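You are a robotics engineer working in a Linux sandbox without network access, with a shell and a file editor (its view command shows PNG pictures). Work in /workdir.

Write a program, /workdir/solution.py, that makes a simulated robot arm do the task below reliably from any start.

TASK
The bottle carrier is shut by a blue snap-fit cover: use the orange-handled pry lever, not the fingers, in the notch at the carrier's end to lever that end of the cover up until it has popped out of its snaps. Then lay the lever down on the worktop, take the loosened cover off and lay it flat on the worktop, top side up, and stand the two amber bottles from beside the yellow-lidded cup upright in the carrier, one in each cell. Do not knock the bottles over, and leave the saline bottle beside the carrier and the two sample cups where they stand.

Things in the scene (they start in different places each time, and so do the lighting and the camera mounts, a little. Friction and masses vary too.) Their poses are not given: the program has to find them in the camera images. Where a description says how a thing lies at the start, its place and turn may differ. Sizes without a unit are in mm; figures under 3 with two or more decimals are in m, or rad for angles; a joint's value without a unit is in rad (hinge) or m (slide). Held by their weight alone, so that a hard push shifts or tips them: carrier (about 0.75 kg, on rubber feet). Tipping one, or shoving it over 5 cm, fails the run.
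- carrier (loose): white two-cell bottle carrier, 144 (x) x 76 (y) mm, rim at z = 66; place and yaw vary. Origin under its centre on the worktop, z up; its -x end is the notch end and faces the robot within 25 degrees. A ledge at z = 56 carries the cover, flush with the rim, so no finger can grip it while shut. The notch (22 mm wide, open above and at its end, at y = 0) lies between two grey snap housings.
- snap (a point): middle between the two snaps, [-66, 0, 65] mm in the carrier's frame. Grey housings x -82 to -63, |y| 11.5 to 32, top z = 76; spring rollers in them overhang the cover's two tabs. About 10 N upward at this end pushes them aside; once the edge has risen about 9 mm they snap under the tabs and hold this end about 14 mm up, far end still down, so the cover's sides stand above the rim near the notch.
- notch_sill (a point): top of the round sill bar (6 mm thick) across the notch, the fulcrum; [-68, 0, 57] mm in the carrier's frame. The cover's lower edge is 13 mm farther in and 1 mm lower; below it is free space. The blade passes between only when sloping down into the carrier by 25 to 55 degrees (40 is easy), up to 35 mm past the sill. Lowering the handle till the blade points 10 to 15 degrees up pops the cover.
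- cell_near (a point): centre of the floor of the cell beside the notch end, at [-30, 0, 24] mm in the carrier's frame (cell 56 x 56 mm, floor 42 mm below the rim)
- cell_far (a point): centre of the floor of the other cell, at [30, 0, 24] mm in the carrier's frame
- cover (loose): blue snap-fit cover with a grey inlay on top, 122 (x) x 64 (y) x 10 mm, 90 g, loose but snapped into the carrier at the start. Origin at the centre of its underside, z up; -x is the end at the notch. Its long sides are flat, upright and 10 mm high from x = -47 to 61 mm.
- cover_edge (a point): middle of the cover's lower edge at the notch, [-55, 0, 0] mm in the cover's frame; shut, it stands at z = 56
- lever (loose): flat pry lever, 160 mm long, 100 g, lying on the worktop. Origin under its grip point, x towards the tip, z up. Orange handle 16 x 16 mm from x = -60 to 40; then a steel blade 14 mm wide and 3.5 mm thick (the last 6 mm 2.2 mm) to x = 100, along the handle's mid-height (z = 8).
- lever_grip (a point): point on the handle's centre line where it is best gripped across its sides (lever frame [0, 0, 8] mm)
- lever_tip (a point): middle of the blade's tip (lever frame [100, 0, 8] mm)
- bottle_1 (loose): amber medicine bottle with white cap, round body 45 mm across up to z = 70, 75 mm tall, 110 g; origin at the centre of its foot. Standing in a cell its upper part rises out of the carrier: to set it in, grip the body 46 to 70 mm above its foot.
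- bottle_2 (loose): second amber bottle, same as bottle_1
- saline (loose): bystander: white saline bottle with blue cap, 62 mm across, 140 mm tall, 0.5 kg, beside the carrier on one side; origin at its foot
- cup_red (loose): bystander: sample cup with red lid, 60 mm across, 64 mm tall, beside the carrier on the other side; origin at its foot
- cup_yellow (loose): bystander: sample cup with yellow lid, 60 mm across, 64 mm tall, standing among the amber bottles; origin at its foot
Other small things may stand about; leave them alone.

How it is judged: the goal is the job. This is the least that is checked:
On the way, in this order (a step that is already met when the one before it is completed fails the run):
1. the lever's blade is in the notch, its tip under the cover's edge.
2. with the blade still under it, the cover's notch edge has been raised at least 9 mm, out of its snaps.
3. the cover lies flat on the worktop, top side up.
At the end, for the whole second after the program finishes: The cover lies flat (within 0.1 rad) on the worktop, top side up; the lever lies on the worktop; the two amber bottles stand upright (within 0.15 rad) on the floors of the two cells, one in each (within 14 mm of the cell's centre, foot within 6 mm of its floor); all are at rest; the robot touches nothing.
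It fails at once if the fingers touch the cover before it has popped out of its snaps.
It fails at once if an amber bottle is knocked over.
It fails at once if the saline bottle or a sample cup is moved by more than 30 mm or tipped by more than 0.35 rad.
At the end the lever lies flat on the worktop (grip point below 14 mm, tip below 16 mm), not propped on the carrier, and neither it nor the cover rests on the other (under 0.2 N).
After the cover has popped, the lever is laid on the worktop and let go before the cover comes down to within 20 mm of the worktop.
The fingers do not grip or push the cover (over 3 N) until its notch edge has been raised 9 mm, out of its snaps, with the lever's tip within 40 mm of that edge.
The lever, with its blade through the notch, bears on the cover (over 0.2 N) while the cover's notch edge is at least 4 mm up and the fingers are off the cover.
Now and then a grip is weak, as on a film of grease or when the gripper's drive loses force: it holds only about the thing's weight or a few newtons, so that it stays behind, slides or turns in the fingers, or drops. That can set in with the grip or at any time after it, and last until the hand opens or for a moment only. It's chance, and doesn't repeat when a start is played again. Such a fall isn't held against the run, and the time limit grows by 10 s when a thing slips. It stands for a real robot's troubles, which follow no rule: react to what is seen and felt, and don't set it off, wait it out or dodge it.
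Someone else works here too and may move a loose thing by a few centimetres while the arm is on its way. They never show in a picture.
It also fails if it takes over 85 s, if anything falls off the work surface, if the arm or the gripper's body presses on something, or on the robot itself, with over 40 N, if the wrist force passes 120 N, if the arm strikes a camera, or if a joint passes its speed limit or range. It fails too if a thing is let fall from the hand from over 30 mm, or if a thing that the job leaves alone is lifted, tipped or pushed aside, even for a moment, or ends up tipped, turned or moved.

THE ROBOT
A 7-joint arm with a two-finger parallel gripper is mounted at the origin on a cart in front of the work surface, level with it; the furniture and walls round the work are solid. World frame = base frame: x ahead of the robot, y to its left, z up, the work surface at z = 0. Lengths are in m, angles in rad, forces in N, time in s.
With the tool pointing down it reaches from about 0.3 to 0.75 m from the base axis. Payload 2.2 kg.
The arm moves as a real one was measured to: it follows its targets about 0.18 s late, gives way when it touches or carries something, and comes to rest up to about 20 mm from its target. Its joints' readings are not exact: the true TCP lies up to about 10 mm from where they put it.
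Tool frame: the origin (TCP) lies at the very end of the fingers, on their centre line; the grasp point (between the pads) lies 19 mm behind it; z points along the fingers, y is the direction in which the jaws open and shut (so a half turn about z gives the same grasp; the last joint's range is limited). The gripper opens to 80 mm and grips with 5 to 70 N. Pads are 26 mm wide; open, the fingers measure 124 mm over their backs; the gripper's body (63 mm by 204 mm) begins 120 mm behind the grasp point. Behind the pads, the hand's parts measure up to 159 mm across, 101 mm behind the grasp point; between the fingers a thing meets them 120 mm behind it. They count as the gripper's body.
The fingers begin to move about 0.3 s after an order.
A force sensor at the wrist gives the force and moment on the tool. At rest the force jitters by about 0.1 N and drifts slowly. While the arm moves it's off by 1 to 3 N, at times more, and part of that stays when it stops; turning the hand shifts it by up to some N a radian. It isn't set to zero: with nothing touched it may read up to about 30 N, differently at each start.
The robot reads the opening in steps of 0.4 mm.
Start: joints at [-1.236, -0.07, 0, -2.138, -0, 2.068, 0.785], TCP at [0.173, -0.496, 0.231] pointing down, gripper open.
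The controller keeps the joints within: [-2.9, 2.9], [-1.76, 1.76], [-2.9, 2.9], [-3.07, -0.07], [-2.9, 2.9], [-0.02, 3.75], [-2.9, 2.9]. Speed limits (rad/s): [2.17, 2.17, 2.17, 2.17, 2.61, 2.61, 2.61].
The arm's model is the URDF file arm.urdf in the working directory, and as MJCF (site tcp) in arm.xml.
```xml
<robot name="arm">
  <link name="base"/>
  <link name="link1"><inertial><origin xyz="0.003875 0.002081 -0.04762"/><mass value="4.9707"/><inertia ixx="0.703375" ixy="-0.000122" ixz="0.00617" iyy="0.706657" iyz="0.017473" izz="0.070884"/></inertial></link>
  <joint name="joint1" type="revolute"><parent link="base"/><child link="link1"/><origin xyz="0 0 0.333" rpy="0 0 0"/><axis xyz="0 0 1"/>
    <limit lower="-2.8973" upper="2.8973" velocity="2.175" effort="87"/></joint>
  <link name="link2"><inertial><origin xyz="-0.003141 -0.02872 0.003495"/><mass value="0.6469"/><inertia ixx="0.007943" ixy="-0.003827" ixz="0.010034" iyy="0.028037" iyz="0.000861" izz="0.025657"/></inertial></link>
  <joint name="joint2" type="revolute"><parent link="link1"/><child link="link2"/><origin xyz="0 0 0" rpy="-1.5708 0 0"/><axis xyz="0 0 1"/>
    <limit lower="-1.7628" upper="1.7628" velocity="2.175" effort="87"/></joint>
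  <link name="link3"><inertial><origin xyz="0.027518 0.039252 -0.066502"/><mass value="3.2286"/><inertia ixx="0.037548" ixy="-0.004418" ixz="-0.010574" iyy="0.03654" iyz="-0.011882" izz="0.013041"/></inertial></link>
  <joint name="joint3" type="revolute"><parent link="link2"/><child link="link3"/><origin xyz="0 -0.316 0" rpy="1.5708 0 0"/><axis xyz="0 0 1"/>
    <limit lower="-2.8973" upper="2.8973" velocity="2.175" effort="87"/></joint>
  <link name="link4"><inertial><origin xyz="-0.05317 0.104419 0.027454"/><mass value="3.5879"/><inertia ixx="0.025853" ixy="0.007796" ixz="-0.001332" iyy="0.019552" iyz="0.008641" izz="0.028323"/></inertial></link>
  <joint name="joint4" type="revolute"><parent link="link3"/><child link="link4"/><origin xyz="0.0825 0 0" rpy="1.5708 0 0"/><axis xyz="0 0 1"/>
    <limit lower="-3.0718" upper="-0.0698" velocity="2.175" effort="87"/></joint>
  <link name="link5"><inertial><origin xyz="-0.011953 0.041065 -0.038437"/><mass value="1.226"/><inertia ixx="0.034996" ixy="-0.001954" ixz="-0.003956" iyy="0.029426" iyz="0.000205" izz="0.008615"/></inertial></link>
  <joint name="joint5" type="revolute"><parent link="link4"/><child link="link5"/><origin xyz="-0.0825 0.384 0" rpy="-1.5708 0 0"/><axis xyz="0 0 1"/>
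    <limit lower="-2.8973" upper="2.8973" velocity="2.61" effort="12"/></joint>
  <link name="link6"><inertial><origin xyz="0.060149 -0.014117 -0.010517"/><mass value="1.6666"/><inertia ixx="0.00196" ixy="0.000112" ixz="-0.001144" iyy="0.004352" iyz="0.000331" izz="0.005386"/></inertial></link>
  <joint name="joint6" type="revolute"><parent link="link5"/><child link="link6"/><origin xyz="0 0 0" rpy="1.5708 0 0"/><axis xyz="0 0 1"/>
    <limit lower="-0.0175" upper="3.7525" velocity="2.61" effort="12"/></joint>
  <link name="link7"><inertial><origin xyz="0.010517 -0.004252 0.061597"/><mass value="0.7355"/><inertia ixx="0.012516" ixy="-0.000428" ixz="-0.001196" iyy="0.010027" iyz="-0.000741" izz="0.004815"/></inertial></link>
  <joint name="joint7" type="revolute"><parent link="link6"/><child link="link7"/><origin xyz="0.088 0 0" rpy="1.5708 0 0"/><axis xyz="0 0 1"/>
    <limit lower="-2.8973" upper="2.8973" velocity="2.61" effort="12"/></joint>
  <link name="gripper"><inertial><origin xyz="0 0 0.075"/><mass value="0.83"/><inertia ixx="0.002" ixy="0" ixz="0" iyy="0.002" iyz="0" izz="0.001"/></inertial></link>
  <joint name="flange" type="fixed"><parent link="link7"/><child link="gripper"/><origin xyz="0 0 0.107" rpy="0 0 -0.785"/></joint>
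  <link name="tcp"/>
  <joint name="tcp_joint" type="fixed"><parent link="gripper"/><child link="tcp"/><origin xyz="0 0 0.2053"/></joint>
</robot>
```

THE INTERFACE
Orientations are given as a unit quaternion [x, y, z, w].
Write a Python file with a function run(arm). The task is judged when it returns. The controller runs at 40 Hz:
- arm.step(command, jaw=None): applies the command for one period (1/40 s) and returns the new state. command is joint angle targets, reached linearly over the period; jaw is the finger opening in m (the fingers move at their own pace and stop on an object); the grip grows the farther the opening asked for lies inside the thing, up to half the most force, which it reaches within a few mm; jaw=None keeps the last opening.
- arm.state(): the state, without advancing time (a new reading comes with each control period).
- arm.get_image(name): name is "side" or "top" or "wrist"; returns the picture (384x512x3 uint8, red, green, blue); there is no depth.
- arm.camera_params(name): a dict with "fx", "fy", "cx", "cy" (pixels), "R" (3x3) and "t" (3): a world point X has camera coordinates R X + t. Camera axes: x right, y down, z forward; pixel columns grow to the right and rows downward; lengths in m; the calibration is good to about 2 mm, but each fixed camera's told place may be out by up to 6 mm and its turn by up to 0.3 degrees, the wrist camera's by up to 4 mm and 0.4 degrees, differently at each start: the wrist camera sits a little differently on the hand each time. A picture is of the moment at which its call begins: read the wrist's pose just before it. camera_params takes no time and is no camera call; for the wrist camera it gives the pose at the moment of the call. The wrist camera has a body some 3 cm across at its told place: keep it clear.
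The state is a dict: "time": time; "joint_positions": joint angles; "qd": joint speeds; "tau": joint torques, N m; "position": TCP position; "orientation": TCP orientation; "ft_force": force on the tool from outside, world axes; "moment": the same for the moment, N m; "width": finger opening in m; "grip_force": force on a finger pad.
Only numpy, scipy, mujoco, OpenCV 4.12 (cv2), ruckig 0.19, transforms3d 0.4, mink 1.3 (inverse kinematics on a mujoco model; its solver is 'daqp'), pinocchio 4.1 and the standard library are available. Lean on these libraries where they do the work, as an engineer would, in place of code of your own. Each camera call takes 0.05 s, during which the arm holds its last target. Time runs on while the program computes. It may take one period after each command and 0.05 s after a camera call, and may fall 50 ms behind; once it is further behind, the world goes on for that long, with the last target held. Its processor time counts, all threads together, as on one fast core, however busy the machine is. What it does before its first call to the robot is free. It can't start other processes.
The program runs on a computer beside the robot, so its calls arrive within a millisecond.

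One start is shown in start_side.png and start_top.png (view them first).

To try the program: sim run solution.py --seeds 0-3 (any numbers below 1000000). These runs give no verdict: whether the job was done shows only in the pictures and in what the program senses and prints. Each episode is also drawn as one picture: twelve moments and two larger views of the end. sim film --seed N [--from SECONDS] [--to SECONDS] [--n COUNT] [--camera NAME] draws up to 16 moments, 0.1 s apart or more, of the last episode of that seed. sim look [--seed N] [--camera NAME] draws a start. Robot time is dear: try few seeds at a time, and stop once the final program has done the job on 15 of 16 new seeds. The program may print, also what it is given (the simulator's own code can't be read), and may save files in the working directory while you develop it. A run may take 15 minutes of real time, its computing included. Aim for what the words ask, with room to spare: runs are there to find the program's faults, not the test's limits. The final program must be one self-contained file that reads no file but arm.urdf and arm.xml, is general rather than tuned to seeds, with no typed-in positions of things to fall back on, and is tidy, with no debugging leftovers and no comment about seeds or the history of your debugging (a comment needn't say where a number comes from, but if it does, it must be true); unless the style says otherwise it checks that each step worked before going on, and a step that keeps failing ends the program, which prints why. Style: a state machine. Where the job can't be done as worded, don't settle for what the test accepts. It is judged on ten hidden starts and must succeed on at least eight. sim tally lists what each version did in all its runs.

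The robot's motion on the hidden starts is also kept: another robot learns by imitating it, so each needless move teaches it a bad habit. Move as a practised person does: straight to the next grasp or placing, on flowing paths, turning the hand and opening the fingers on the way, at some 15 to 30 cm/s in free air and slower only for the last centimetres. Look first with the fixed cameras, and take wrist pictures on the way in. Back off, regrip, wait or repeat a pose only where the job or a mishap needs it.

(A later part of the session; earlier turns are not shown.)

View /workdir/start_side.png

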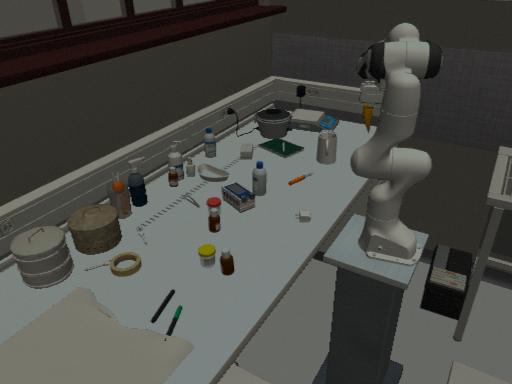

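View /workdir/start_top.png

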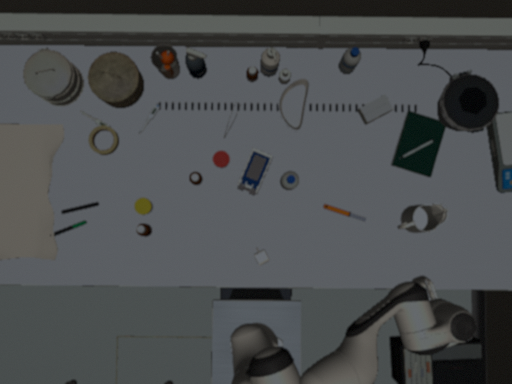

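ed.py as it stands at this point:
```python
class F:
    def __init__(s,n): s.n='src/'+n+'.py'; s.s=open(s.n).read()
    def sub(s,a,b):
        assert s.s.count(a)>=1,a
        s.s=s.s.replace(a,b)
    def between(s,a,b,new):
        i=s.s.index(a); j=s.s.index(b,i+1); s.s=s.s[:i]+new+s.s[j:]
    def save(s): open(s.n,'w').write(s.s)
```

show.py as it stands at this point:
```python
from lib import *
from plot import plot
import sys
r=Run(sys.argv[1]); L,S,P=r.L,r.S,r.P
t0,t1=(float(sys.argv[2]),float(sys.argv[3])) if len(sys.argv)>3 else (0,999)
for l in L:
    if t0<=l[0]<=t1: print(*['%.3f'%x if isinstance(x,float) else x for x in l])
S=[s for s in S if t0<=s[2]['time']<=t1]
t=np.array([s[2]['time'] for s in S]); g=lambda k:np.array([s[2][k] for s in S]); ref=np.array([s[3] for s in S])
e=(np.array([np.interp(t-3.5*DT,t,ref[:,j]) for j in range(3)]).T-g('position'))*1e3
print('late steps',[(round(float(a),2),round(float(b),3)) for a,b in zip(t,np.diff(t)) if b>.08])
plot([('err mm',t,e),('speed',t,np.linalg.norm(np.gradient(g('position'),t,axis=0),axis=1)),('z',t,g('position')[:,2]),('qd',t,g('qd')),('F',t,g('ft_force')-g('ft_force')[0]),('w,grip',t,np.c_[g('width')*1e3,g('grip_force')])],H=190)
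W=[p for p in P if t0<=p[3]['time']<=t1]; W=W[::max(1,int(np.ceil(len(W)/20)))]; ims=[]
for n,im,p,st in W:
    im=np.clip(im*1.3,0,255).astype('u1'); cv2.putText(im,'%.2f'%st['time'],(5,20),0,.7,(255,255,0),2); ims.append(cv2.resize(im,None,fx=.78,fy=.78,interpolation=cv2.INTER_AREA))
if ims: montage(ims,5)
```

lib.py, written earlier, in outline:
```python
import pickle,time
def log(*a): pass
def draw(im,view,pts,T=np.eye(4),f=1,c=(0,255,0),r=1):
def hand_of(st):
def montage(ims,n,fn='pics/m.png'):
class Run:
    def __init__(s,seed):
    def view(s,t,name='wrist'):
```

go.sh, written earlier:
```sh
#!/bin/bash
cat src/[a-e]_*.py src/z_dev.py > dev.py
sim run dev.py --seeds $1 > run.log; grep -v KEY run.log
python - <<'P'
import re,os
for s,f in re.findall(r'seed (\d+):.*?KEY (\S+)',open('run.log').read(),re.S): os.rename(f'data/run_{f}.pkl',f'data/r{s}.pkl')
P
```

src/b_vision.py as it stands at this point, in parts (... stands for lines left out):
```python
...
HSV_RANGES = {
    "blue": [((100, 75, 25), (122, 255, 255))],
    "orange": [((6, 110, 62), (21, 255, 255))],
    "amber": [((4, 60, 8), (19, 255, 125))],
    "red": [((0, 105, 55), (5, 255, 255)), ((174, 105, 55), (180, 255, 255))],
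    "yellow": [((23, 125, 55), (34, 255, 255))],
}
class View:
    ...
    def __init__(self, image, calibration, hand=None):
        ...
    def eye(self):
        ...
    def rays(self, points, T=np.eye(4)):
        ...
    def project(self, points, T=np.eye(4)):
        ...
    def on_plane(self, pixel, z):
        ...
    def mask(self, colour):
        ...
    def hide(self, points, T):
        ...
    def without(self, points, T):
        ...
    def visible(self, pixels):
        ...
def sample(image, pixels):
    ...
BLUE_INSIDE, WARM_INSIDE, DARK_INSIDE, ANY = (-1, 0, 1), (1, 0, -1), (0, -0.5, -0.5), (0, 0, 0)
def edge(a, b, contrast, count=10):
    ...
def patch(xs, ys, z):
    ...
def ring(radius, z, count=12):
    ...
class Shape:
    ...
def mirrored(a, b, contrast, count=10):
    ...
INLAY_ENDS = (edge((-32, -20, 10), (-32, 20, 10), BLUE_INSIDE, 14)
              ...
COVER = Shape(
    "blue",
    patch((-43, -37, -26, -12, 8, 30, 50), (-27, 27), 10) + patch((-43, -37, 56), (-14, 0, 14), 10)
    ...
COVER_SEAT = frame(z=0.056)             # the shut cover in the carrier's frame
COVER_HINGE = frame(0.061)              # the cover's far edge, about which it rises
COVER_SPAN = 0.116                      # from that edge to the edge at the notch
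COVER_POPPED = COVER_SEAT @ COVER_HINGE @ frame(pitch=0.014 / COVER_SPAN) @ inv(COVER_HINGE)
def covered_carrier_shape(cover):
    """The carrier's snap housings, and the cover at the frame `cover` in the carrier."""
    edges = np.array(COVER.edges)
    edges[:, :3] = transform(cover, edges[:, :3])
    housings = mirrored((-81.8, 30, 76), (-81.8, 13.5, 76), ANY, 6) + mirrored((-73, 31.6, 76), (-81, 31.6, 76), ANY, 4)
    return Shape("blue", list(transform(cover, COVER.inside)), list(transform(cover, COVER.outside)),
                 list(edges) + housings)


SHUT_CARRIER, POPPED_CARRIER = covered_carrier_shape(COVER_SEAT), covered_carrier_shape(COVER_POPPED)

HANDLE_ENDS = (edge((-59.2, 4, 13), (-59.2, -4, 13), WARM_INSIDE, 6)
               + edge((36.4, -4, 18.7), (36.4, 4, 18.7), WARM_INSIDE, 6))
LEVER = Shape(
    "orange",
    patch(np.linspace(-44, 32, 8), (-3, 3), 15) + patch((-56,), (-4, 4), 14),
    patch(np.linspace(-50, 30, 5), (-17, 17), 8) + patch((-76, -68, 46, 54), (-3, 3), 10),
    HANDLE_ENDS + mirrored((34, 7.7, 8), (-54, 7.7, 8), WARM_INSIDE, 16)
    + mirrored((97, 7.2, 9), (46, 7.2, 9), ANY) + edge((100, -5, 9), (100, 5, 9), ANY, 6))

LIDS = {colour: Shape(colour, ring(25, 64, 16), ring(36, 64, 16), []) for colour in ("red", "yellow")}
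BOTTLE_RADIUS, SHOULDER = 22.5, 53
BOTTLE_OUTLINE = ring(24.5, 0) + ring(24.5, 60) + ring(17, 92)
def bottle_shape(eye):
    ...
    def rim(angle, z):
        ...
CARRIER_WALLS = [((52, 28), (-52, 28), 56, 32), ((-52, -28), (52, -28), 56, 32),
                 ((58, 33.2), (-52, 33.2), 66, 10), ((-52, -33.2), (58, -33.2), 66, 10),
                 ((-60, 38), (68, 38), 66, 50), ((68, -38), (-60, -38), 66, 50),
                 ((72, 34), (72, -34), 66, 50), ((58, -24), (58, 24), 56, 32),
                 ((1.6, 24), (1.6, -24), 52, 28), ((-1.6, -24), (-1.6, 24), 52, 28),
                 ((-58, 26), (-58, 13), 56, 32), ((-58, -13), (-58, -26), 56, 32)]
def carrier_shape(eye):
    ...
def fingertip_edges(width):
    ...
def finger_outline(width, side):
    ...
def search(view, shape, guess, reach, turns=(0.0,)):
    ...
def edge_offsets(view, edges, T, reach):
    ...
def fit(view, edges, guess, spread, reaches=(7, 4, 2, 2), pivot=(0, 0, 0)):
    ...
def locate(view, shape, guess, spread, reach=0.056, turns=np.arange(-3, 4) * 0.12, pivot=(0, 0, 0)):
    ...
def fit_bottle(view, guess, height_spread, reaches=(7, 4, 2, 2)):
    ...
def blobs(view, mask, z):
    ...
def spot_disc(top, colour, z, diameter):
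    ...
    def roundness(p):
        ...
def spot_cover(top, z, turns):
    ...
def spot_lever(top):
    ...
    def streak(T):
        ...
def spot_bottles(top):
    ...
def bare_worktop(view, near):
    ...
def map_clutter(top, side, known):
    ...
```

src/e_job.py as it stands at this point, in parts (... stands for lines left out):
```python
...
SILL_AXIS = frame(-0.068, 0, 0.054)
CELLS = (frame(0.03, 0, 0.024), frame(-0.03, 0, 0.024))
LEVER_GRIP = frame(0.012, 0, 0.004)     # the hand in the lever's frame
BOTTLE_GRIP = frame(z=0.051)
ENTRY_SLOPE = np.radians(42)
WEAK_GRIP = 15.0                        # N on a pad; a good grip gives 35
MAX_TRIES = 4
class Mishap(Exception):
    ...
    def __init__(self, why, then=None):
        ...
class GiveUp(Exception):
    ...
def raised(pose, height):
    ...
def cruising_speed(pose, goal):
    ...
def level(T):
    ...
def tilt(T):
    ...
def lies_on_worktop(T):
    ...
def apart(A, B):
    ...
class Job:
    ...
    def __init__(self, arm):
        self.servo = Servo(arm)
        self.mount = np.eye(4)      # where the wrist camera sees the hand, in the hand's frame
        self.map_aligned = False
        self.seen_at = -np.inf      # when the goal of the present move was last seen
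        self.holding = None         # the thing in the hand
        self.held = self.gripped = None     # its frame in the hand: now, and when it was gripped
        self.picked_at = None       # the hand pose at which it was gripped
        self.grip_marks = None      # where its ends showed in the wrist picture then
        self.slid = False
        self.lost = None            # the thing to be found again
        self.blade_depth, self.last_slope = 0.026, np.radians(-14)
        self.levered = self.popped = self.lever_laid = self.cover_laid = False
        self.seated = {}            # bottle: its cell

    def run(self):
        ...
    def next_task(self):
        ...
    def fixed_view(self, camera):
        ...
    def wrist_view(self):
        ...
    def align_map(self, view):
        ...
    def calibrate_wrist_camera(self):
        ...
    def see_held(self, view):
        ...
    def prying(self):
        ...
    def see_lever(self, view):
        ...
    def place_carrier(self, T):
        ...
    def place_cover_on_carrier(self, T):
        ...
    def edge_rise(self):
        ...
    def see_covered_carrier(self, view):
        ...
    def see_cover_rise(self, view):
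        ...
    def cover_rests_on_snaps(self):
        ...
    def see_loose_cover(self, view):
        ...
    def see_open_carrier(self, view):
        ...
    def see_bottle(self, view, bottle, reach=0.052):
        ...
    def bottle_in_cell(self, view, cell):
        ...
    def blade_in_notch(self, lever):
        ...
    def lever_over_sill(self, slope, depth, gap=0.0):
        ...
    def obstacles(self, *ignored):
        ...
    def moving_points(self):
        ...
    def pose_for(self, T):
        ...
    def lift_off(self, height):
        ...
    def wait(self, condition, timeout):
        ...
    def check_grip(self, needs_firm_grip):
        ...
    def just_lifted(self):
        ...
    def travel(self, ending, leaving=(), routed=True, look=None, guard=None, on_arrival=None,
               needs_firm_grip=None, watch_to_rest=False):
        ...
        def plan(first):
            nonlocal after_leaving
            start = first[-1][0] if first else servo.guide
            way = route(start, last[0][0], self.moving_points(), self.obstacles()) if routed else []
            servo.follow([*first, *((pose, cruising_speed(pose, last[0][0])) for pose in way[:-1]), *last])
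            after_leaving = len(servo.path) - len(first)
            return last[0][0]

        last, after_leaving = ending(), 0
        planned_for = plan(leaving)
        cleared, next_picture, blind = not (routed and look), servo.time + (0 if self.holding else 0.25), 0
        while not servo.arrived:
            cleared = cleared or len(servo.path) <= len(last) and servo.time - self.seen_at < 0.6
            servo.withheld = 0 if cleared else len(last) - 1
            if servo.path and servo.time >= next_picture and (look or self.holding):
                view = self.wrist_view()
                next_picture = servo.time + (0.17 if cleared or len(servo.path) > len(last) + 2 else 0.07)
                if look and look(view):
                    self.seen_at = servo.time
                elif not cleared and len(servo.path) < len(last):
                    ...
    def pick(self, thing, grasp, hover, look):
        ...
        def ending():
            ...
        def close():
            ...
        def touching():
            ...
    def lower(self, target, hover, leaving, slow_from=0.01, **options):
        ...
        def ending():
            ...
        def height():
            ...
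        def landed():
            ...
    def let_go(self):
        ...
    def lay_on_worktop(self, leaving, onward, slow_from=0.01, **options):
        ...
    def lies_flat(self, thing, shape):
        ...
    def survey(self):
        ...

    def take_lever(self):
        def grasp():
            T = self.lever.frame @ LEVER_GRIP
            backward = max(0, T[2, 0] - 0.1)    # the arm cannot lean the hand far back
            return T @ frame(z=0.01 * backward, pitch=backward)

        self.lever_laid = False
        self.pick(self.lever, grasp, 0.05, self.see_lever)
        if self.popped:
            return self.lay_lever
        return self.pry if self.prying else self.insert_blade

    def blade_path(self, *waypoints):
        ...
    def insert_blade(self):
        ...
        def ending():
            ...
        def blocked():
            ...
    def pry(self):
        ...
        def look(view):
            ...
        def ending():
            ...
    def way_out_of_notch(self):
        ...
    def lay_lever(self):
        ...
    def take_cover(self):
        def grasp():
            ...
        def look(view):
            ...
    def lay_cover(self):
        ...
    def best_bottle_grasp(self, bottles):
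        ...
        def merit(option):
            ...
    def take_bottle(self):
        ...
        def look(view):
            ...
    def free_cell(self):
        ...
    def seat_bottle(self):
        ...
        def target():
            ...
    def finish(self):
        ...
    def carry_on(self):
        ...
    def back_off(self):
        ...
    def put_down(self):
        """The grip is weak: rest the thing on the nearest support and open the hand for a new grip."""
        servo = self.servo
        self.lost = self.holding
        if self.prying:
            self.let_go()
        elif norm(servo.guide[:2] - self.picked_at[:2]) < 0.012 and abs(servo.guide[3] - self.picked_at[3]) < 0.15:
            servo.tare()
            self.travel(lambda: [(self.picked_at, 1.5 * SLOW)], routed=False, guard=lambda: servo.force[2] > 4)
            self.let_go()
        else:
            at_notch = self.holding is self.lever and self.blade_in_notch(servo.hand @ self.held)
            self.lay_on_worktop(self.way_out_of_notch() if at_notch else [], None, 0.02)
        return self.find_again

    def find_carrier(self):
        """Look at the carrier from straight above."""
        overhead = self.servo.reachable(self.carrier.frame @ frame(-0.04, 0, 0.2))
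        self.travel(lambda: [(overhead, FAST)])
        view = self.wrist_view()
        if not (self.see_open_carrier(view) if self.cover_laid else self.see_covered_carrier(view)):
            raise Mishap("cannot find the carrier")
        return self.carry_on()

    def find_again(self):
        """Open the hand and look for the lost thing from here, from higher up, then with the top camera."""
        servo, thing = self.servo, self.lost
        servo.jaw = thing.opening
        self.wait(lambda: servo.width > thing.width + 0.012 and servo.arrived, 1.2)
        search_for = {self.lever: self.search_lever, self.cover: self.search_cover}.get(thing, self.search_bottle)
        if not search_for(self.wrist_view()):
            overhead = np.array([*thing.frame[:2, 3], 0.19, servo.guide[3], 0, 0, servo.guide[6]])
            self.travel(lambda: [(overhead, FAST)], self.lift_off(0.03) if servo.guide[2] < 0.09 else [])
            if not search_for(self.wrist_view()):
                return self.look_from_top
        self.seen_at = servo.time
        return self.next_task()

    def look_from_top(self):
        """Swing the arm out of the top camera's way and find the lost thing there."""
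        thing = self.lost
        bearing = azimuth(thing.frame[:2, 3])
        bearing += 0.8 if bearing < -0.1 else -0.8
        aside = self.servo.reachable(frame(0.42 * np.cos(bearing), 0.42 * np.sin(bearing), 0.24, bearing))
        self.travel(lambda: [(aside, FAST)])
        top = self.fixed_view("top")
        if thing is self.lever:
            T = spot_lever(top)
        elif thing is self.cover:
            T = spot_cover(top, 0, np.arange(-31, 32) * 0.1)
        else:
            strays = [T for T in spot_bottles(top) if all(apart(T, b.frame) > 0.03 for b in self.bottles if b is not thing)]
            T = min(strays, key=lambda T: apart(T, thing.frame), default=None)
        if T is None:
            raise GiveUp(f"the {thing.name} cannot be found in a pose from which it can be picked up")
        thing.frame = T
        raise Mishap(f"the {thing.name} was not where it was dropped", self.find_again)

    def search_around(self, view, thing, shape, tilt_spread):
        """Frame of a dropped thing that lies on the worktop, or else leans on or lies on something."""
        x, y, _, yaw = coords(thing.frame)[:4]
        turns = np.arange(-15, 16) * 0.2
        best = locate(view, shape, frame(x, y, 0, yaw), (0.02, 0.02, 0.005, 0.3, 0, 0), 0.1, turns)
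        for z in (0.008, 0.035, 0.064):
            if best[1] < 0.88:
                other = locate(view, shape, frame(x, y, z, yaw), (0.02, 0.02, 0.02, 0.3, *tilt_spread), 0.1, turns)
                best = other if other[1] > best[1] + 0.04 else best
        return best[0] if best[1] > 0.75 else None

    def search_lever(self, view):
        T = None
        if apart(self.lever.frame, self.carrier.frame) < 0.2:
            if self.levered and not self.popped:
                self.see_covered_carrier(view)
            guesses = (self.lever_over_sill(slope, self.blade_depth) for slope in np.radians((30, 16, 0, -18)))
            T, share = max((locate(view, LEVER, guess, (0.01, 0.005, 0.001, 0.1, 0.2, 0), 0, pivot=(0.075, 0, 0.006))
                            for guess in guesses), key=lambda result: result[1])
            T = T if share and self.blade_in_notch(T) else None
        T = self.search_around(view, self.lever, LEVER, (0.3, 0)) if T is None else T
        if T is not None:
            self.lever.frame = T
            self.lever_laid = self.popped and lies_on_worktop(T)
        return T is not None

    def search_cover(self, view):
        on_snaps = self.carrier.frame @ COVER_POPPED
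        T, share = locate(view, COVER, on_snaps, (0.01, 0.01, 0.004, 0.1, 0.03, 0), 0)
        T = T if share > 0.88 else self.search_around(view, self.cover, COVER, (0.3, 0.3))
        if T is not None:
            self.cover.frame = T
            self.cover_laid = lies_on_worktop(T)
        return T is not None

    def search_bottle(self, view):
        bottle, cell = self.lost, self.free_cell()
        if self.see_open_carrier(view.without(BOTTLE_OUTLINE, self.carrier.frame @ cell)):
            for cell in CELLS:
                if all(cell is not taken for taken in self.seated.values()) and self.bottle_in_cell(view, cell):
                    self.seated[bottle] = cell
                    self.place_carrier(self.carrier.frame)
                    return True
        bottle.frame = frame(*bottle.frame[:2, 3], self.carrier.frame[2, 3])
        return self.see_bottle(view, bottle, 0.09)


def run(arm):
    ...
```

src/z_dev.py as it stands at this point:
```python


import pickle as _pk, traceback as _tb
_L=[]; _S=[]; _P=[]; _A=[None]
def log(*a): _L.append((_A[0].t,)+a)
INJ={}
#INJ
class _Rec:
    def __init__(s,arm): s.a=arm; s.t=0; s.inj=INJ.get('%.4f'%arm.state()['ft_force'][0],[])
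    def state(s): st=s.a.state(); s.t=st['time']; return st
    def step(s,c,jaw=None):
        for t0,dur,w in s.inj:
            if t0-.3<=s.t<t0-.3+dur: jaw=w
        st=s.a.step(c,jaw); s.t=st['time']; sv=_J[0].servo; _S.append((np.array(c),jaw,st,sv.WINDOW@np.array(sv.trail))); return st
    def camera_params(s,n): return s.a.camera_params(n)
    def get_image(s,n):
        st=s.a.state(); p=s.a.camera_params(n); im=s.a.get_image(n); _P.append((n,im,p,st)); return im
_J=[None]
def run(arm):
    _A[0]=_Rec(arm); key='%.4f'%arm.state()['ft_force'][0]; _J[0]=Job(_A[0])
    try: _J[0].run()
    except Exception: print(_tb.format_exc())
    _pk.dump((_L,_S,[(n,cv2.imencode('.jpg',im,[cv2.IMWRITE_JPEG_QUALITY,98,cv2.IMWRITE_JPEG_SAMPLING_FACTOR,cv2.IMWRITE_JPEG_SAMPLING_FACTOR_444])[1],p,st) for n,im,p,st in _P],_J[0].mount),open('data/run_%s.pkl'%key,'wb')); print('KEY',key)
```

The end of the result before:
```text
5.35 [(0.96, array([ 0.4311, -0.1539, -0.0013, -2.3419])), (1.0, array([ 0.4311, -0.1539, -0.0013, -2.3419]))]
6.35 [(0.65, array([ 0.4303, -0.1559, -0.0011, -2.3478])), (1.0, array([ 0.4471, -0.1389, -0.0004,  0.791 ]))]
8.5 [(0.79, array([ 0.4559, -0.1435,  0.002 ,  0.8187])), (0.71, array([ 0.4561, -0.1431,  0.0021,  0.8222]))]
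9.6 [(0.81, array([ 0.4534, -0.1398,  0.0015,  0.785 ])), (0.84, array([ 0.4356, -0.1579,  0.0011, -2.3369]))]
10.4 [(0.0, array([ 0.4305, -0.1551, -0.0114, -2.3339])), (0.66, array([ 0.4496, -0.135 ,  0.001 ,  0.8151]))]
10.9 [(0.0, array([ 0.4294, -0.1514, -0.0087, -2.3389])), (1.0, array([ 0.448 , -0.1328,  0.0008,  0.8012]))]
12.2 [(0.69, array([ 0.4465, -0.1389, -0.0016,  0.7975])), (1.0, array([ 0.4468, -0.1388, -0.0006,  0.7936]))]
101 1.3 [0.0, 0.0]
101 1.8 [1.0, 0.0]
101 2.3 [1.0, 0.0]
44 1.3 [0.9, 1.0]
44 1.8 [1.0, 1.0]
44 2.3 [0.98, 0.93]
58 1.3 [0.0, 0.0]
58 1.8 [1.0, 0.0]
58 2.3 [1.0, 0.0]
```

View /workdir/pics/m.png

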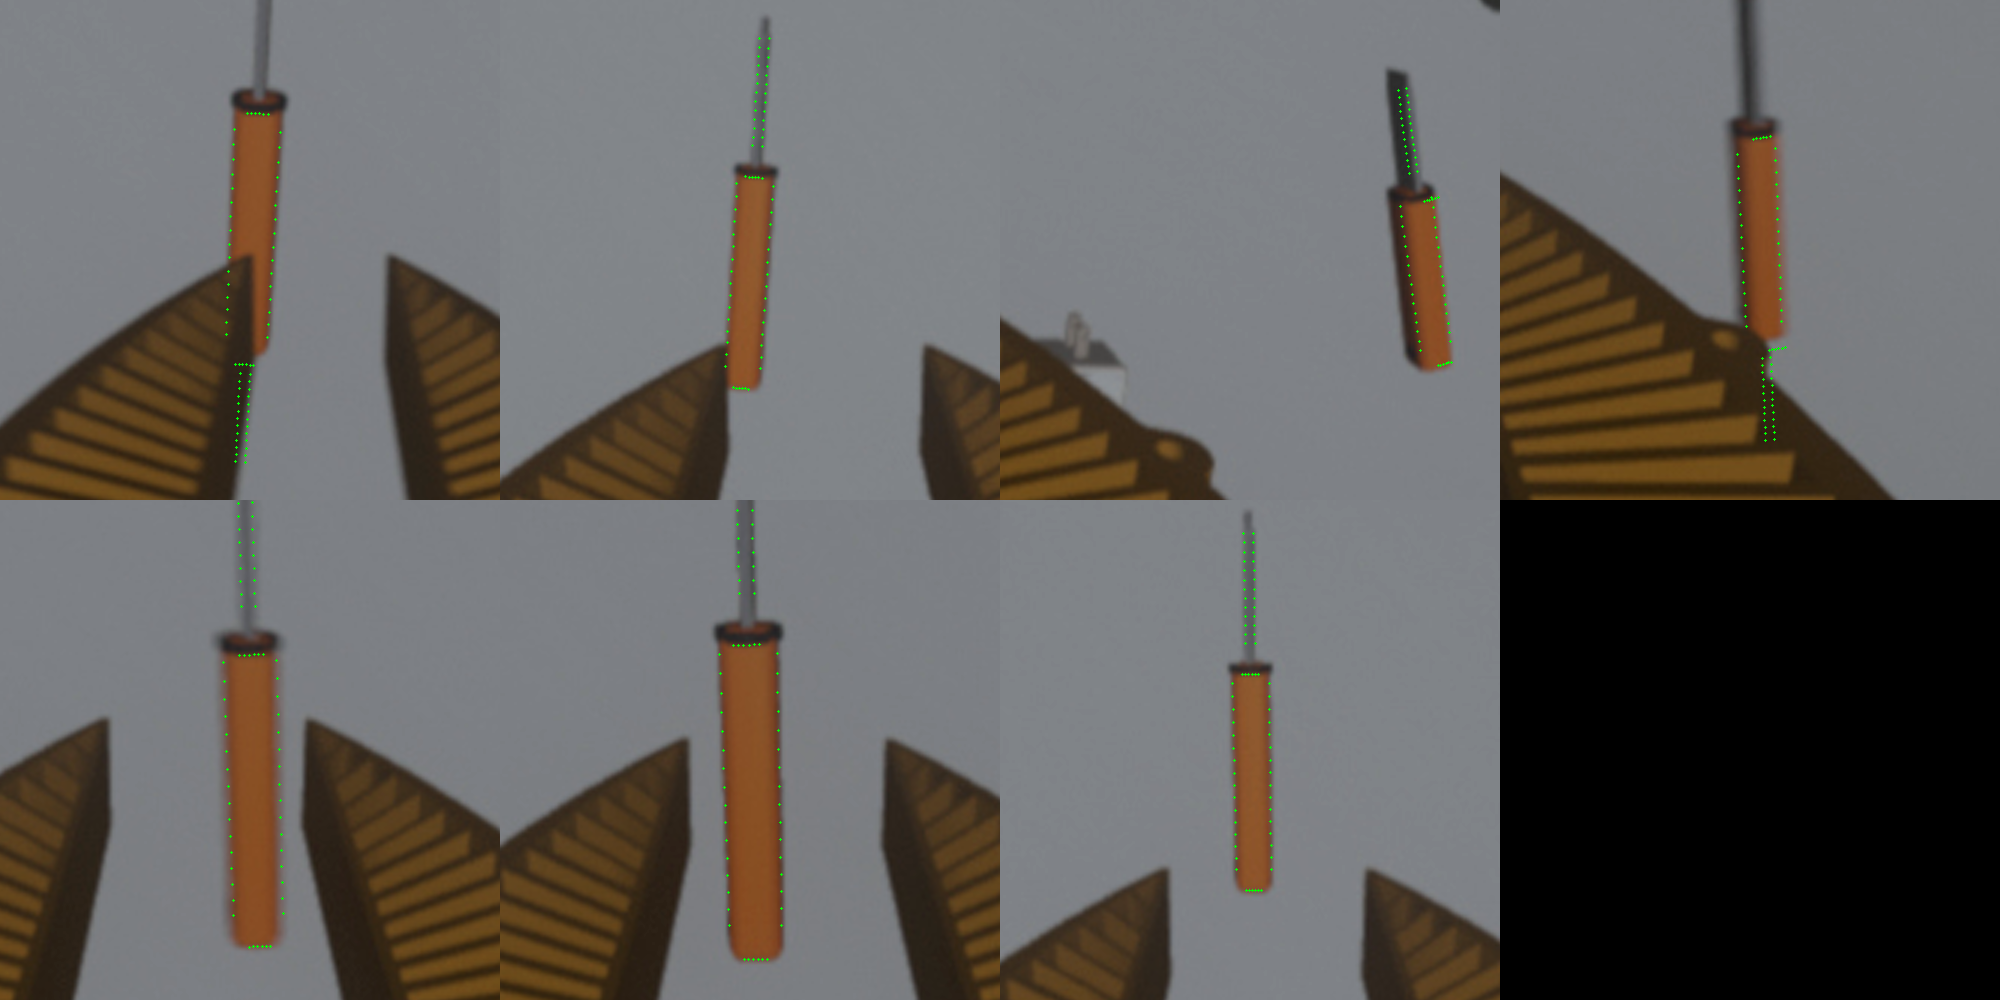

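```bash
cd /workdir && python - <<'E'
from ed import F
f=F('b_vision')
f.between("LEVER = Shape(","LIDS =",'''HANDLE = HANDLE_ENDS + mirrored((34, 7.7, 8), (-54, 7.7, 8), WARM_INSIDE, 16)
LEVER = Shape(
    "orange",
    patch(np.linspace(-44, 32, 8), (-3, 3), 15) + patch((-56,), (-4, 4), 14),
    patch(np.linspace(-50, 30, 5), (-17, 17), 8) + patch((-76, -68, 46, 54), (-3, 3), 10),
    HANDLE + mirrored((97, 7.2, 9), (46, 7.2, 9), ANY) + edge((100, -5, 9), (100, 5, 9), ANY, 6))
LEVER_ON_EDGE = Shape("orange", LEVER.inside, LEVER.outside,
                      HANDLE + mirrored((93, 1.9, 9), (46, 1.9, 9), ANY, 13))

''')
f.save()
f=F('e_job')
f.sub("        self.levered = self.popped =","        self.lever_on_edge = False\n        self.levered = self.popped =")
f.sub('''        self.lever_laid = False
        self.pick(''','''        if self.lever_on_edge:
            raise Mishap("the lever lies with its blade on edge", self.roll_lever)
        self.lever_laid = False
        self.pick(''')
f.between("    def find_carrier(self):","    def find_carrier(self):"[:0]+'        """Look at the carrier','''    def roll_lever(self):
        """Press the closed fingertips on the handle and roll it over, towards the side with more room."""
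        def room(side):
            lane = transform(self.lever.frame, patch((-60, -20, 20, 60, 100), [35 * side], 0))
            return clearance(lane, self.obstacles(self.lever))

        side = max((-1, 1), key=room)
        stroke = [(self.servo.reachable(self.lever.frame @ frame(0, side * y * MM, z * MM)), speed)
                  for y, z, speed in ((3, 50, APPROACH), (3, 22, MEDIUM), (3, 9, SLOW), (32, 9, SLOW),
                                      (36, 30, MEDIUM), (16, 70, MEDIUM))]
        self.servo.jaw = 0.0
        self.servo.tare()
        self.travel(lambda: stroke)
        self.lever.frame = self.lever.frame @ frame(y=side * 0.016)
        self.lost = self.lever
        return self.find_again

    def find_carrier(self):
''')
f.between("        if not search_for(self.wrist_view()):\n            overhead","        self.seen_at = servo.time\n        return self.next_task()",'''        if apart(servo.hand, thing.frame) > 0.15 or search_for(self.wrist_view()) < 0.85:
            overhead = np.array([*thing.frame[:2, 3], 0.19, servo.guide[3], 0, 0, servo.guide[6]])
            self.travel(lambda: [(overhead, FAST)], self.lift_off(0.03) if servo.guide[2] < 0.09 else [])
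            if search_for(self.wrist_view()) < 0.75:
                raise Mishap(f"cannot make out the {thing.name}; it may have turned over", self.look_from_top)
''')
f.sub('''        raise Mishap(f"the {thing.name} was not where it was dropped", self.find_again)''',"        return self.find_again")
f.between("    def search_around(","    def search_bottle",'''    def search_around(self, view, thing, shape, tilt_spread):
        """(frame, share) of a dropped thing that lies on the worktop, or else leans on something."""
        x, y, _, yaw = coords(thing.frame)[:4]
        turns = np.arange(-7, 8) * 0.2
        best = locate(view, shape, frame(x, y, 0, yaw), (0.02, 0.02, 0.005, 0.3, 0, 0), 0.1, turns)
        for z in (0.008, 0.035, 0.064):
            if tilt_spread and best[1] < 0.88:
                other = locate(view, shape, frame(x, y, z, yaw), (0.02, 0.02, 0.02, 0.3, *tilt_spread), 0.1, turns)
                best = other if other[1] > best[1] + 0.04 else best
        return best

    def search_lever(self, view):
        """Look for the lever in the notch, then round about; returns how well it was made out."""
        T, share, self.lever_on_edge = None, 0.0, False
        if apart(self.lever.frame, self.carrier.frame) < 0.2:
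            if self.levered and not self.popped:
                self.see_covered_carrier(view)
            guesses = (self.lever_over_sill(slope, self.blade_depth) for slope in np.radians((30, 16, 0, -18)))
            T, share = max((locate(view, LEVER, guess, (0.01, 0.005, 0.001, 0.1, 0.2, 0), 0, pivot=(0.075, 0, 0.006))
                            for guess in guesses), key=lambda result: result[1])
            share = 1.0 if share and self.blade_in_notch(T) else 0.0
        if not share:
            T, share = self.search_around(view, self.lever, LEVER, (0.3, 0))
        if share < 0.85:
            on_edge = self.search_around(view, self.lever, LEVER_ON_EDGE, None)
            if on_edge[1] > share + 0.1:
                (T, share), self.lever_on_edge = on_edge, True
        if share:
            self.lever.frame = T
            self.lever_laid = self.popped and lies_on_worktop(T)
        return share

    def search_cover(self, view):
        on_snaps = self.carrier.frame @ COVER_POPPED
        T, share = locate(view, COVER, on_snaps, (0.01, 0.01, 0.004, 0.1, 0.03, 0), 0)
        if share < 0.88:
            T, share = self.search_around(view, self.cover, COVER, (0.3, 0.3))
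        if share:
            self.cover.frame, self.cover_laid = T, lies_on_worktop(T)
        return share

''')
f.save()
f=F('z_dev')
f.sub("        for t0,dur,w in s.inj:\n            if t0-.3<=s.t<t0-.3+dur: jaw=w","""        for name,k,t0,dur,w in s.inj:
            ts=[l[0] for l in _L if l[1]=='state' and l[2]==name]
            if len(ts)>k and t0-.3<=s.t-ts[k]<t0-.3+dur: jaw=w""")
f.save()
E
grep -n "def find_carrier" -A4 src/e_job.py
INJ="'20.9659':[('insert_blade',0,1.0,.25,.018)],'18.4845':[('seat_bottle',0,1.1,.25,.048)],'18.0864':[('lay_cover',0,1.3,.25,.067)],'4.1744':[('pry',0,1.5,.9,.03)]" ./go.sh 100-103
```

```text
711:    def find_carrier(self):
712-        """Look at the carrier from straight above."""
713-        overhead = self.servo.reachable(self.carrier.frame @ frame(-0.04, 0, 0.2))
714-        self.travel(lambda: [(overhead, FAST)])
715-        view = self.wrist_view()
seed 100: ran (35.27 s, 0.22 s of it while the program computed)
  peaks (forces smoothed over 0.04 s; joint_speed as a share of its limit): {'wrist_N': 8.5, 'joint_speed': 0.77}
  printed:
    4.4 s, insert_blade: the grip on the lever is weak
    4.7 s, put_down: the lever slipped out
    Done after 33.8 s.
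seed 101: ran (24.01 s, 0.18 s of it while the program computed)
  peaks (forces smoothed over 0.04 s; joint_speed as a share of its limit): {'wrist_N': 7.13, 'joint_speed': 0.72}
  printed:
    18.7 s, seat_bottle: the grip on the bottle is weak
    19.0 s, put_down: the bottle slipped out
    20.5 s, find_again: cannot make out the bottle; it may have turned over
    Stopped: the bottle cannot be found in a pose from which it can be picked up.
seed 102: ran (30.18 s, 0.21 s of it while the program computed)
  peaks (forces smoothed over 0.04 s; joint_speed as a share of its limit): {'wrist_N': 6.49, 'joint_speed': 0.66}; upsets: ['lever was moved 26 mm at 1.0 s']
  printed:
    14.6 s, lay_cover: the cover slipped out
    Done after 28.8 s.
seed 103: ran (36.73 s, 0.23 s of it while the program computed)
  peaks (forces smoothed over 0.04 s; joint_speed as a share of its limit): {'wrist_N': 9.07, 'joint_speed': 0.74}; upsets: ['lever was moved 18 mm at 1.5 s']
  printed:
    3.6 s, insert_blade: the grip on the lever is weak
    11.4 s, pry: the lever gave way in the fingers
    29.4 s, seat_bottle: the grip on the bottle is weak
    Done after 35.3 s.
seed 100 drawn, picture: /workdir/pics/film_107_100.png
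seed 101 drawn, picture: /workdir/pics/film_107_101.png
seed 102 drawn, picture: /workdir/pics/film_107_102.png
seed 103 drawn, picture: /workdir/pics/film_107_103.png
4 run
```

```bash
cd /workdir && python show.py 101 17.5 24 | grep -v held; sim film --seed 101 --from 18.4 --to 19.9 --n 16 --camera wrist
```

View /workdir/pics/film_107_101.png

```text
18.692 state put_down
19.017 state find_again
19.717 bottle 0.506 0.410 [ 0.5943  0.0444 -0.0031  0.     -0.      0.    ]
20.542 bottle 0.686 0.439 [ 0.5959  0.0431 -0.0029  0.     -0.      0.    ]
20.542 state look_from_top
late steps []
picture: /workdir/pics/part_2_101.png
```

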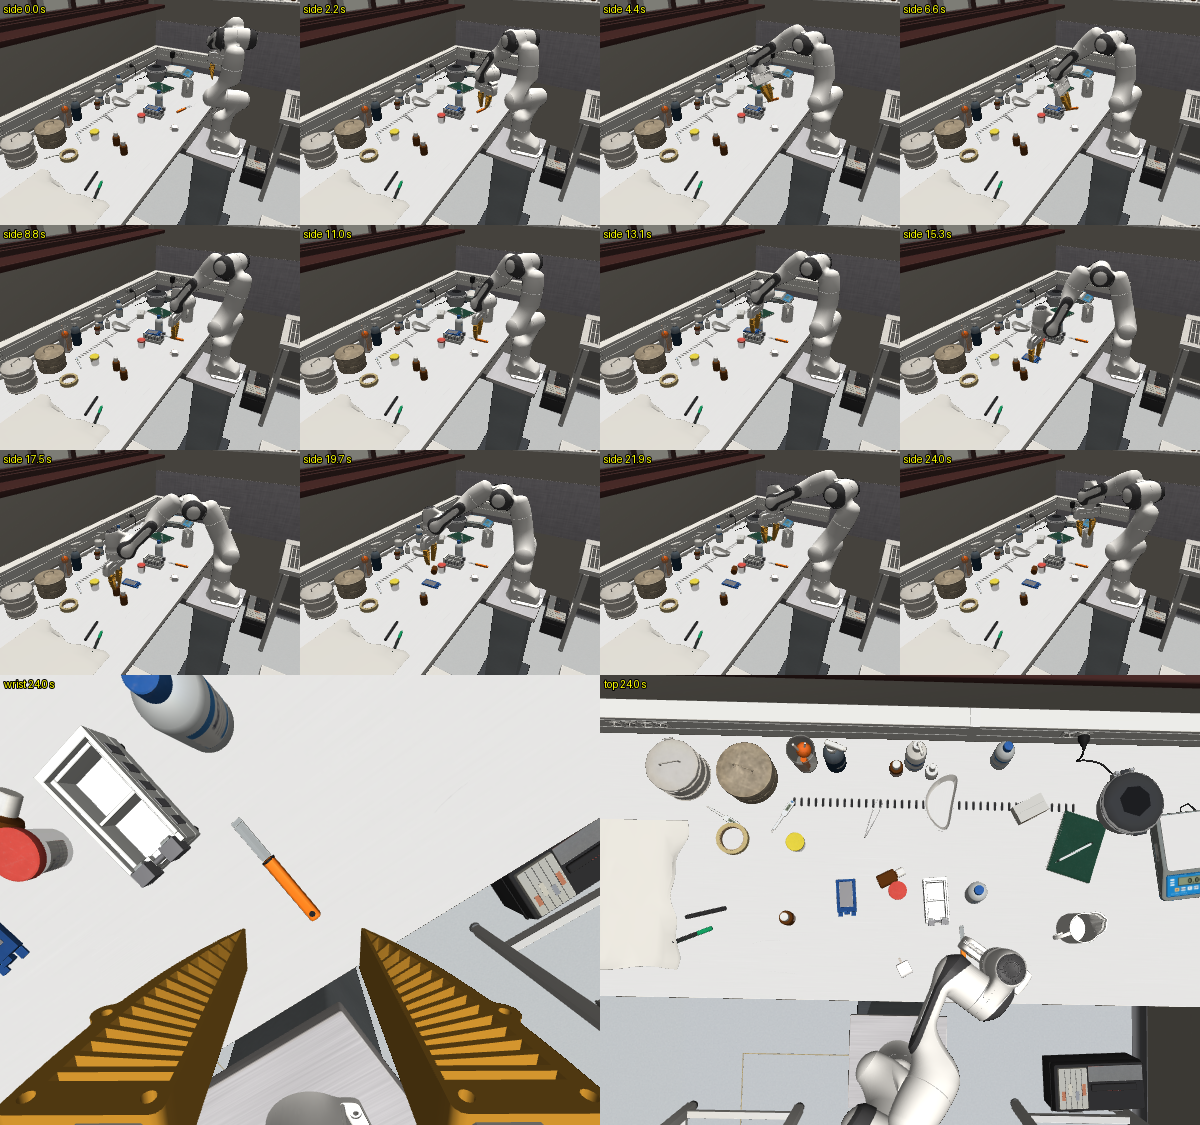

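```bash
cd /workdir && python show.py 103 2.6 6; python - <<'E'
from lib import *
r=Run(103)
for a,b in ((3.1,4.0),(28.9,30)):
  print([(round(x[2]['time'],2),round(x[2]['width']*1e3,1),round(x[2]['grip_force'],1)) for x in r.S if a<x[2]['time']<b])
E
```

View /workdir/pics/m.png

```text
2.767 locate orange 0.998 1.000 [ 0.5719 -0.3908 -0.0007 -2.8137 -0.      0.    ]
3.442 grip arrived 0.014 34.821 [-0.0126 -0.0003 -0.0035  0.0019  0.0034 -0.0005]
3.442 state insert_blade
3.517 held False 0.000 [-0.0131 -0.     -0.0036 -0.0013  0.0028 -0.0005]
3.517 locate blue 0.000 0.000 [ 0.5077  0.1003  0.      0.2904 -0.      0.    ]
3.642 state put_down
3.717 held False 1.014 [-0.0131 -0.     -0.0036 -0.0013  0.0028 -0.0005]
4.467 state find_again
4.667 locate orange 0.940 1.000 [ 0.5725 -0.3903 -0.0007 -2.8127 -0.      0.    ]
4.667 state take_lever
5.342 grip arrived 0.013 25.130 [-0.0126  0.0003 -0.0043  0.0006  0.0008  0.0011]
5.342 state insert_blade
5.417 held False 0.000 [-0.0126 -0.0003 -0.0042  0.0019 -0.0001  0.0011]
5.417 locate blue 0.000 0.000 [ 0.5077  0.1003  0.      0.2904 -0.      0.    ]
5.667 held False 0.565 [-0.0126 -0.0003 -0.0042  0.0019 -0.0001  0.0011]
5.667 locate blue 0.000 0.000 [ 0.5077  0.1003  0.      0.2904 -0.      0.    ]
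5.917 held False 0.422 [-0.0126 -0.0003 -0.0042  0.0019 -0.0001  0.0011]
5.917 locate blue 0.000 0.000 [ 0.5077  0.1003  0.      0.2904 -0.      0.    ]
late steps []
[(3.12, 43.3, 0.0), (3.14, 41.9, 0.0), (3.17, 39.8, 0.0), (3.19, 37.7, 0.0), (3.22, 35.6, 0.0), (3.24, 33.1, 0.0), (3.27, 30.6, 0.0), (3.29, 28.2, 0.0), (3.32, 25.7, 0.0), (3.34, 23.2, 0.0), (3.37, 20.8, 0.0), (3.39, 18.3, 0.0), (3.42, 15.8, 0.9), (3.44, 13.7, 34.8), (3.47, 13.7, 35.0), (3.54, 13.7, 35.0), (3.57, 13.7, 35.0), (3.59, 13.4, 26.1), (3.62, 14.4, 10.8), (3.64, 15.5, 4.8), (3.67, 15.5, 3.5), (3.74, 15.5, 2.9), (3.77, 15.5, 2.9), (3.79, 15.5, 2.9), (3.82, 15.5, 2.9), (3.84, 15.5, 2.9), (3.87, 15.5, 2.9), (3.89, 15.5, 2.9), (3.92, 15.5, 2.9), (3.94, 15.5, 2.9), (3.97, 15.5, 2.9), (3.99, 15.5, 2.9)]
[(28.92, 64.1, 0.0), (28.94, 62.0, 0.0), (28.97, 59.5, 0.0), (28.99, 57.0, 0.0), (29.02, 54.9, 0.0), (29.04, 52.4, 0.0), (29.07, 50.0, 0.0), (29.09, 47.2, 0.0), (29.12, 44.7, 0.3), (29.14, 42.2, 1.5), (29.17, 39.8, 12.7), (29.19, 37.7, 33.4), (29.22, 37.0, 35.0), (29.29, 37.0, 35.0), (29.32, 37.0, 35.0), (29.34, 37.3, 26.1), (29.37, 39.4, 10.8), (29.39, 41.2, 4.6), (29.42, 41.5, 3.3), (29.49, 41.2, 2.7), (29.52, 41.5, 2.6), (29.54, 41.5, 2.6), (29.57, 41.9, 2.6), (29.59, 41.9, 2.6), (29.62, 41.9, 2.6), (29.64, 41.9, 2.6), (29.67, 41.9, 2.6), (29.69, 41.9, 2.6), (29.72, 41.9, 2.6), (29.74, 41.9, 2.6), (29.77, 41.9, 2.6), (29.79, 41.9, 2.6), (29.82, 41.9, 2.6), (29.84, 41.9, 2.6), (29.87, 41.9, 2.6), (29.89, 41.5, 2.6), (29.92, 41.5, 2.6), (29.94, 41.5, 2.6), (29.97, 41.5, 2.6), (29.99, 41.5, 2.6)]
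```

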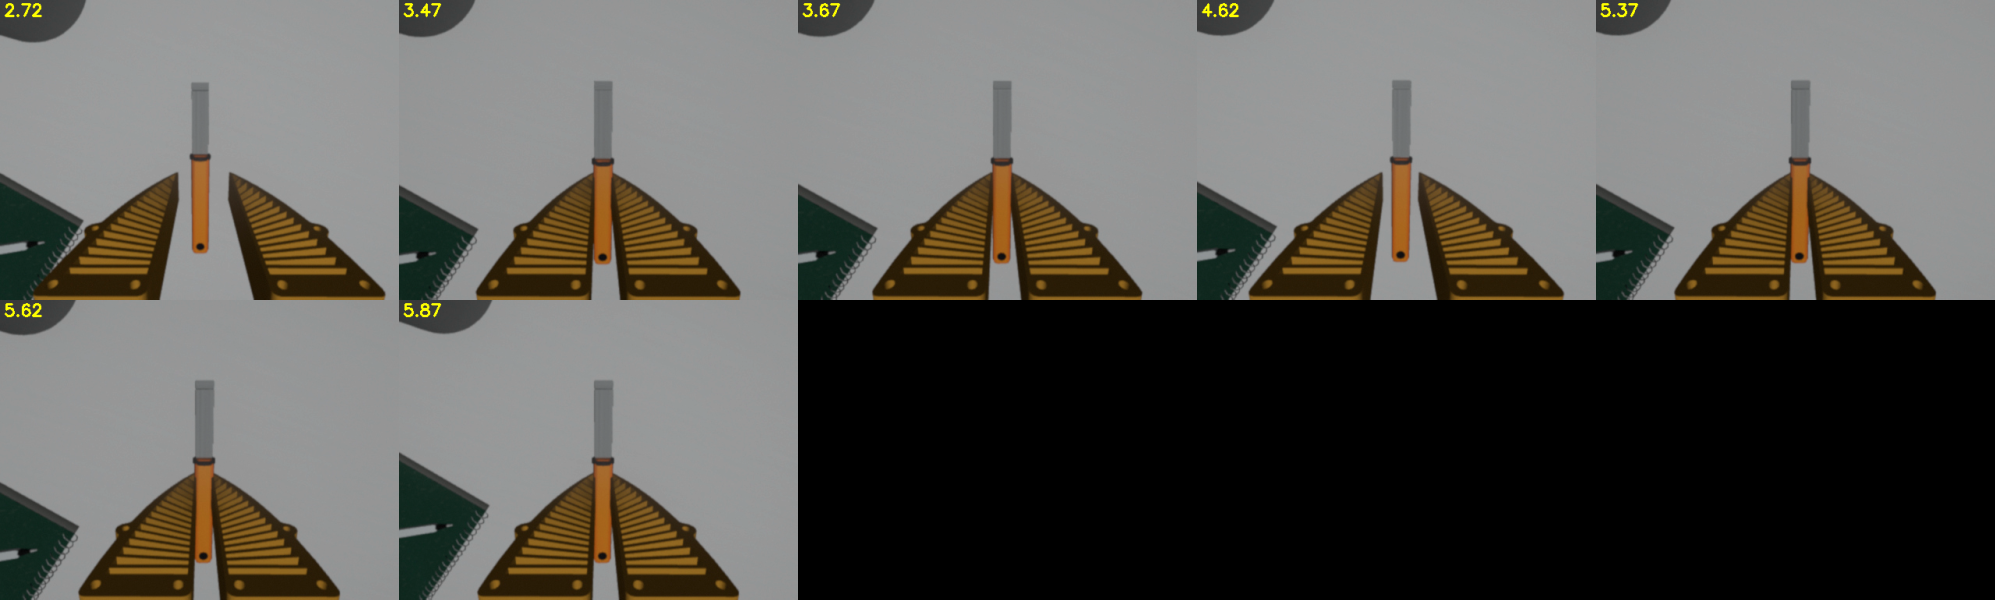

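```bash
cd /workdir && python - <<'E'
from ed import F
f=F('z_dev')
f.sub("    try: _J[0].run()","""    if 'roll' in INJ:
        j=_J[0]; sv,tl=j.survey,j.take_lever; done=[]
        def survey(): sv(); j.lost=j.lever; return j.find_again
        def take_lever():
            if not done: done.append(1); return j.roll_lever
            return tl()
        j.survey,j.take_lever=survey,take_lever
    try: _J[0].run()""")
f.save()
E
INJ="'roll':1" ./go.sh 104,105; python show.py 104 0 14 | grep -v held
```

```text
seed 104: ran (35.56 s, 0.18 s of it while the program computed)
  peaks (forces smoothed over 0.04 s; joint_speed as a share of its limit): {'wrist_N': 13.85, 'joint_speed': 0.75}
  printed:
    Done after 34.2 s.
seed 105: ran (36.08 s, 0.18 s of it while the program computed)
  peaks (forces smoothed over 0.04 s; joint_speed as a share of its limit): {'wrist_N': 10.96, 'joint_speed': 0.76}; upsets: ['lever was moved 29 mm at 2.0 s']
  printed:
    Done after 34.7 s.
seed 104 drawn, picture: /workdir/pics/film_109_104.png
seed 105 drawn, picture: /workdir/pics/film_109_105.png
2 run
0.000 state survey
0.225 state find_again
1.958 locate orange 1.000 1.000 [ 0.4431 -0.3708 -0.0031  2.3542 -0.      0.    ]
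1.958 state take_lever
1.958 state roll_lever
5.958 state find_again
6.658 locate orange 0.805 1.000 [ 0.4661 -0.3416 -0.0001  2.3544 -0.      0.    ]
6.658 state take_lever
6.983 locate orange 0.942 1.000 [ 0.4663 -0.3419 -0.0006  2.3546 -0.      0.    ]
7.233 locate orange 0.930 1.000 [ 0.4656 -0.3424  0.      2.3535 -0.      0.    ]
7.483 locate orange 0.969 1.000 [ 0.4658 -0.3424 -0.0006  2.3514 -0.      0.    ]
7.733 locate orange 1.000 1.000 [ 0.4668 -0.3411  0.0002  2.3515 -0.      0.    ]
8.533 grip arrived 0.014 33.421 [-0.0133  0.0002 -0.0036 -0.0034  0.0017  0.0006]
8.533 state insert_blade
8.608 locate blue 0.000 0.000 [ 0.6107  0.0787  0.     -0.2982 -0.      0.    ]
8.858 locate blue 0.000 0.000 [ 0.6107  0.0787  0.     -0.2982 -0.      0.    ]
9.108 locate blue 0.000 0.000 [ 0.6107  0.0787  0.     -0.2982 -0.      0.    ]
9.358 locate blue 0.000 0.000 [ 0.6107  0.0787  0.     -0.2982 -0.      0.    ]
9.608 locate blue 0.000 0.000 [ 0.6107  0.0787  0.     -0.2982 -0.      0.    ]
9.858 locate blue 0.000 0.000 [ 0.6107  0.0787  0.     -0.2982 -0.      0.    ]
10.108 locate blue 0.000 0.000 [ 0.6107  0.0787  0.     -0.2982 -0.      0.    ]
10.358 locate blue 0.000 0.000 [ 0.6107  0.0787  0.     -0.2982 -0.      0.    ]
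10.608 locate blue 0.051 0.152 [ 0.62    0.0668  0.0001 -0.3115 -0.      0.    ]
10.858 locate blue 0.396 1.000 [ 0.6237  0.0644 -0.0005 -0.3049 -0.      0.    ]
11.008 locate blue 0.462 1.000 [ 0.6232  0.0638 -0.0007 -0.3092 -0.      0.    ]
11.258 locate blue 0.462 1.000 [ 0.6225  0.0636 -0.0005 -0.3082 -0.      0.    ]
11.508 locate blue 0.593 0.915 [ 0.6218  0.0648 -0.0011 -0.3003 -0.      0.    ]
11.758 locate blue 0.593 0.905 [ 0.6215  0.0653 -0.0013 -0.2975 -0.      0.    ]
12.008 locate blue 0.593 0.892 [ 0.6215  0.0656 -0.0013 -0.2969 -0.      0.    ]
12.533 notch arrived (np.float64(0.7329711782811252), np.float64(0.025718957731202002))
12.533 state pry
12.608 rise 0.910 [ 0.6213  0.0662  0.0548 -0.2957  0.0023  0.    ] 0.270
12.858 rise 0.909 [ 0.6216  0.0661  0.0548 -0.295   0.0017  0.    ] 0.198
13.108 rise 0.969 [ 0.6218  0.0665  0.0551 -0.2956  0.0062  0.    ] 0.724
13.358 rise 1.000 [ 0.6224  0.0674  0.0555 -0.2945  0.0138  0.    ] 1.604
13.608 rise 1.000 [ 0.6228  0.0687  0.0559 -0.2938  0.0194  0.    ] 2.250
13.858 rise 1.000 [ 0.6236  0.0701  0.0569 -0.2903  0.0372  0.0001] 4.310
late steps [(0.17, 0.158)]
```

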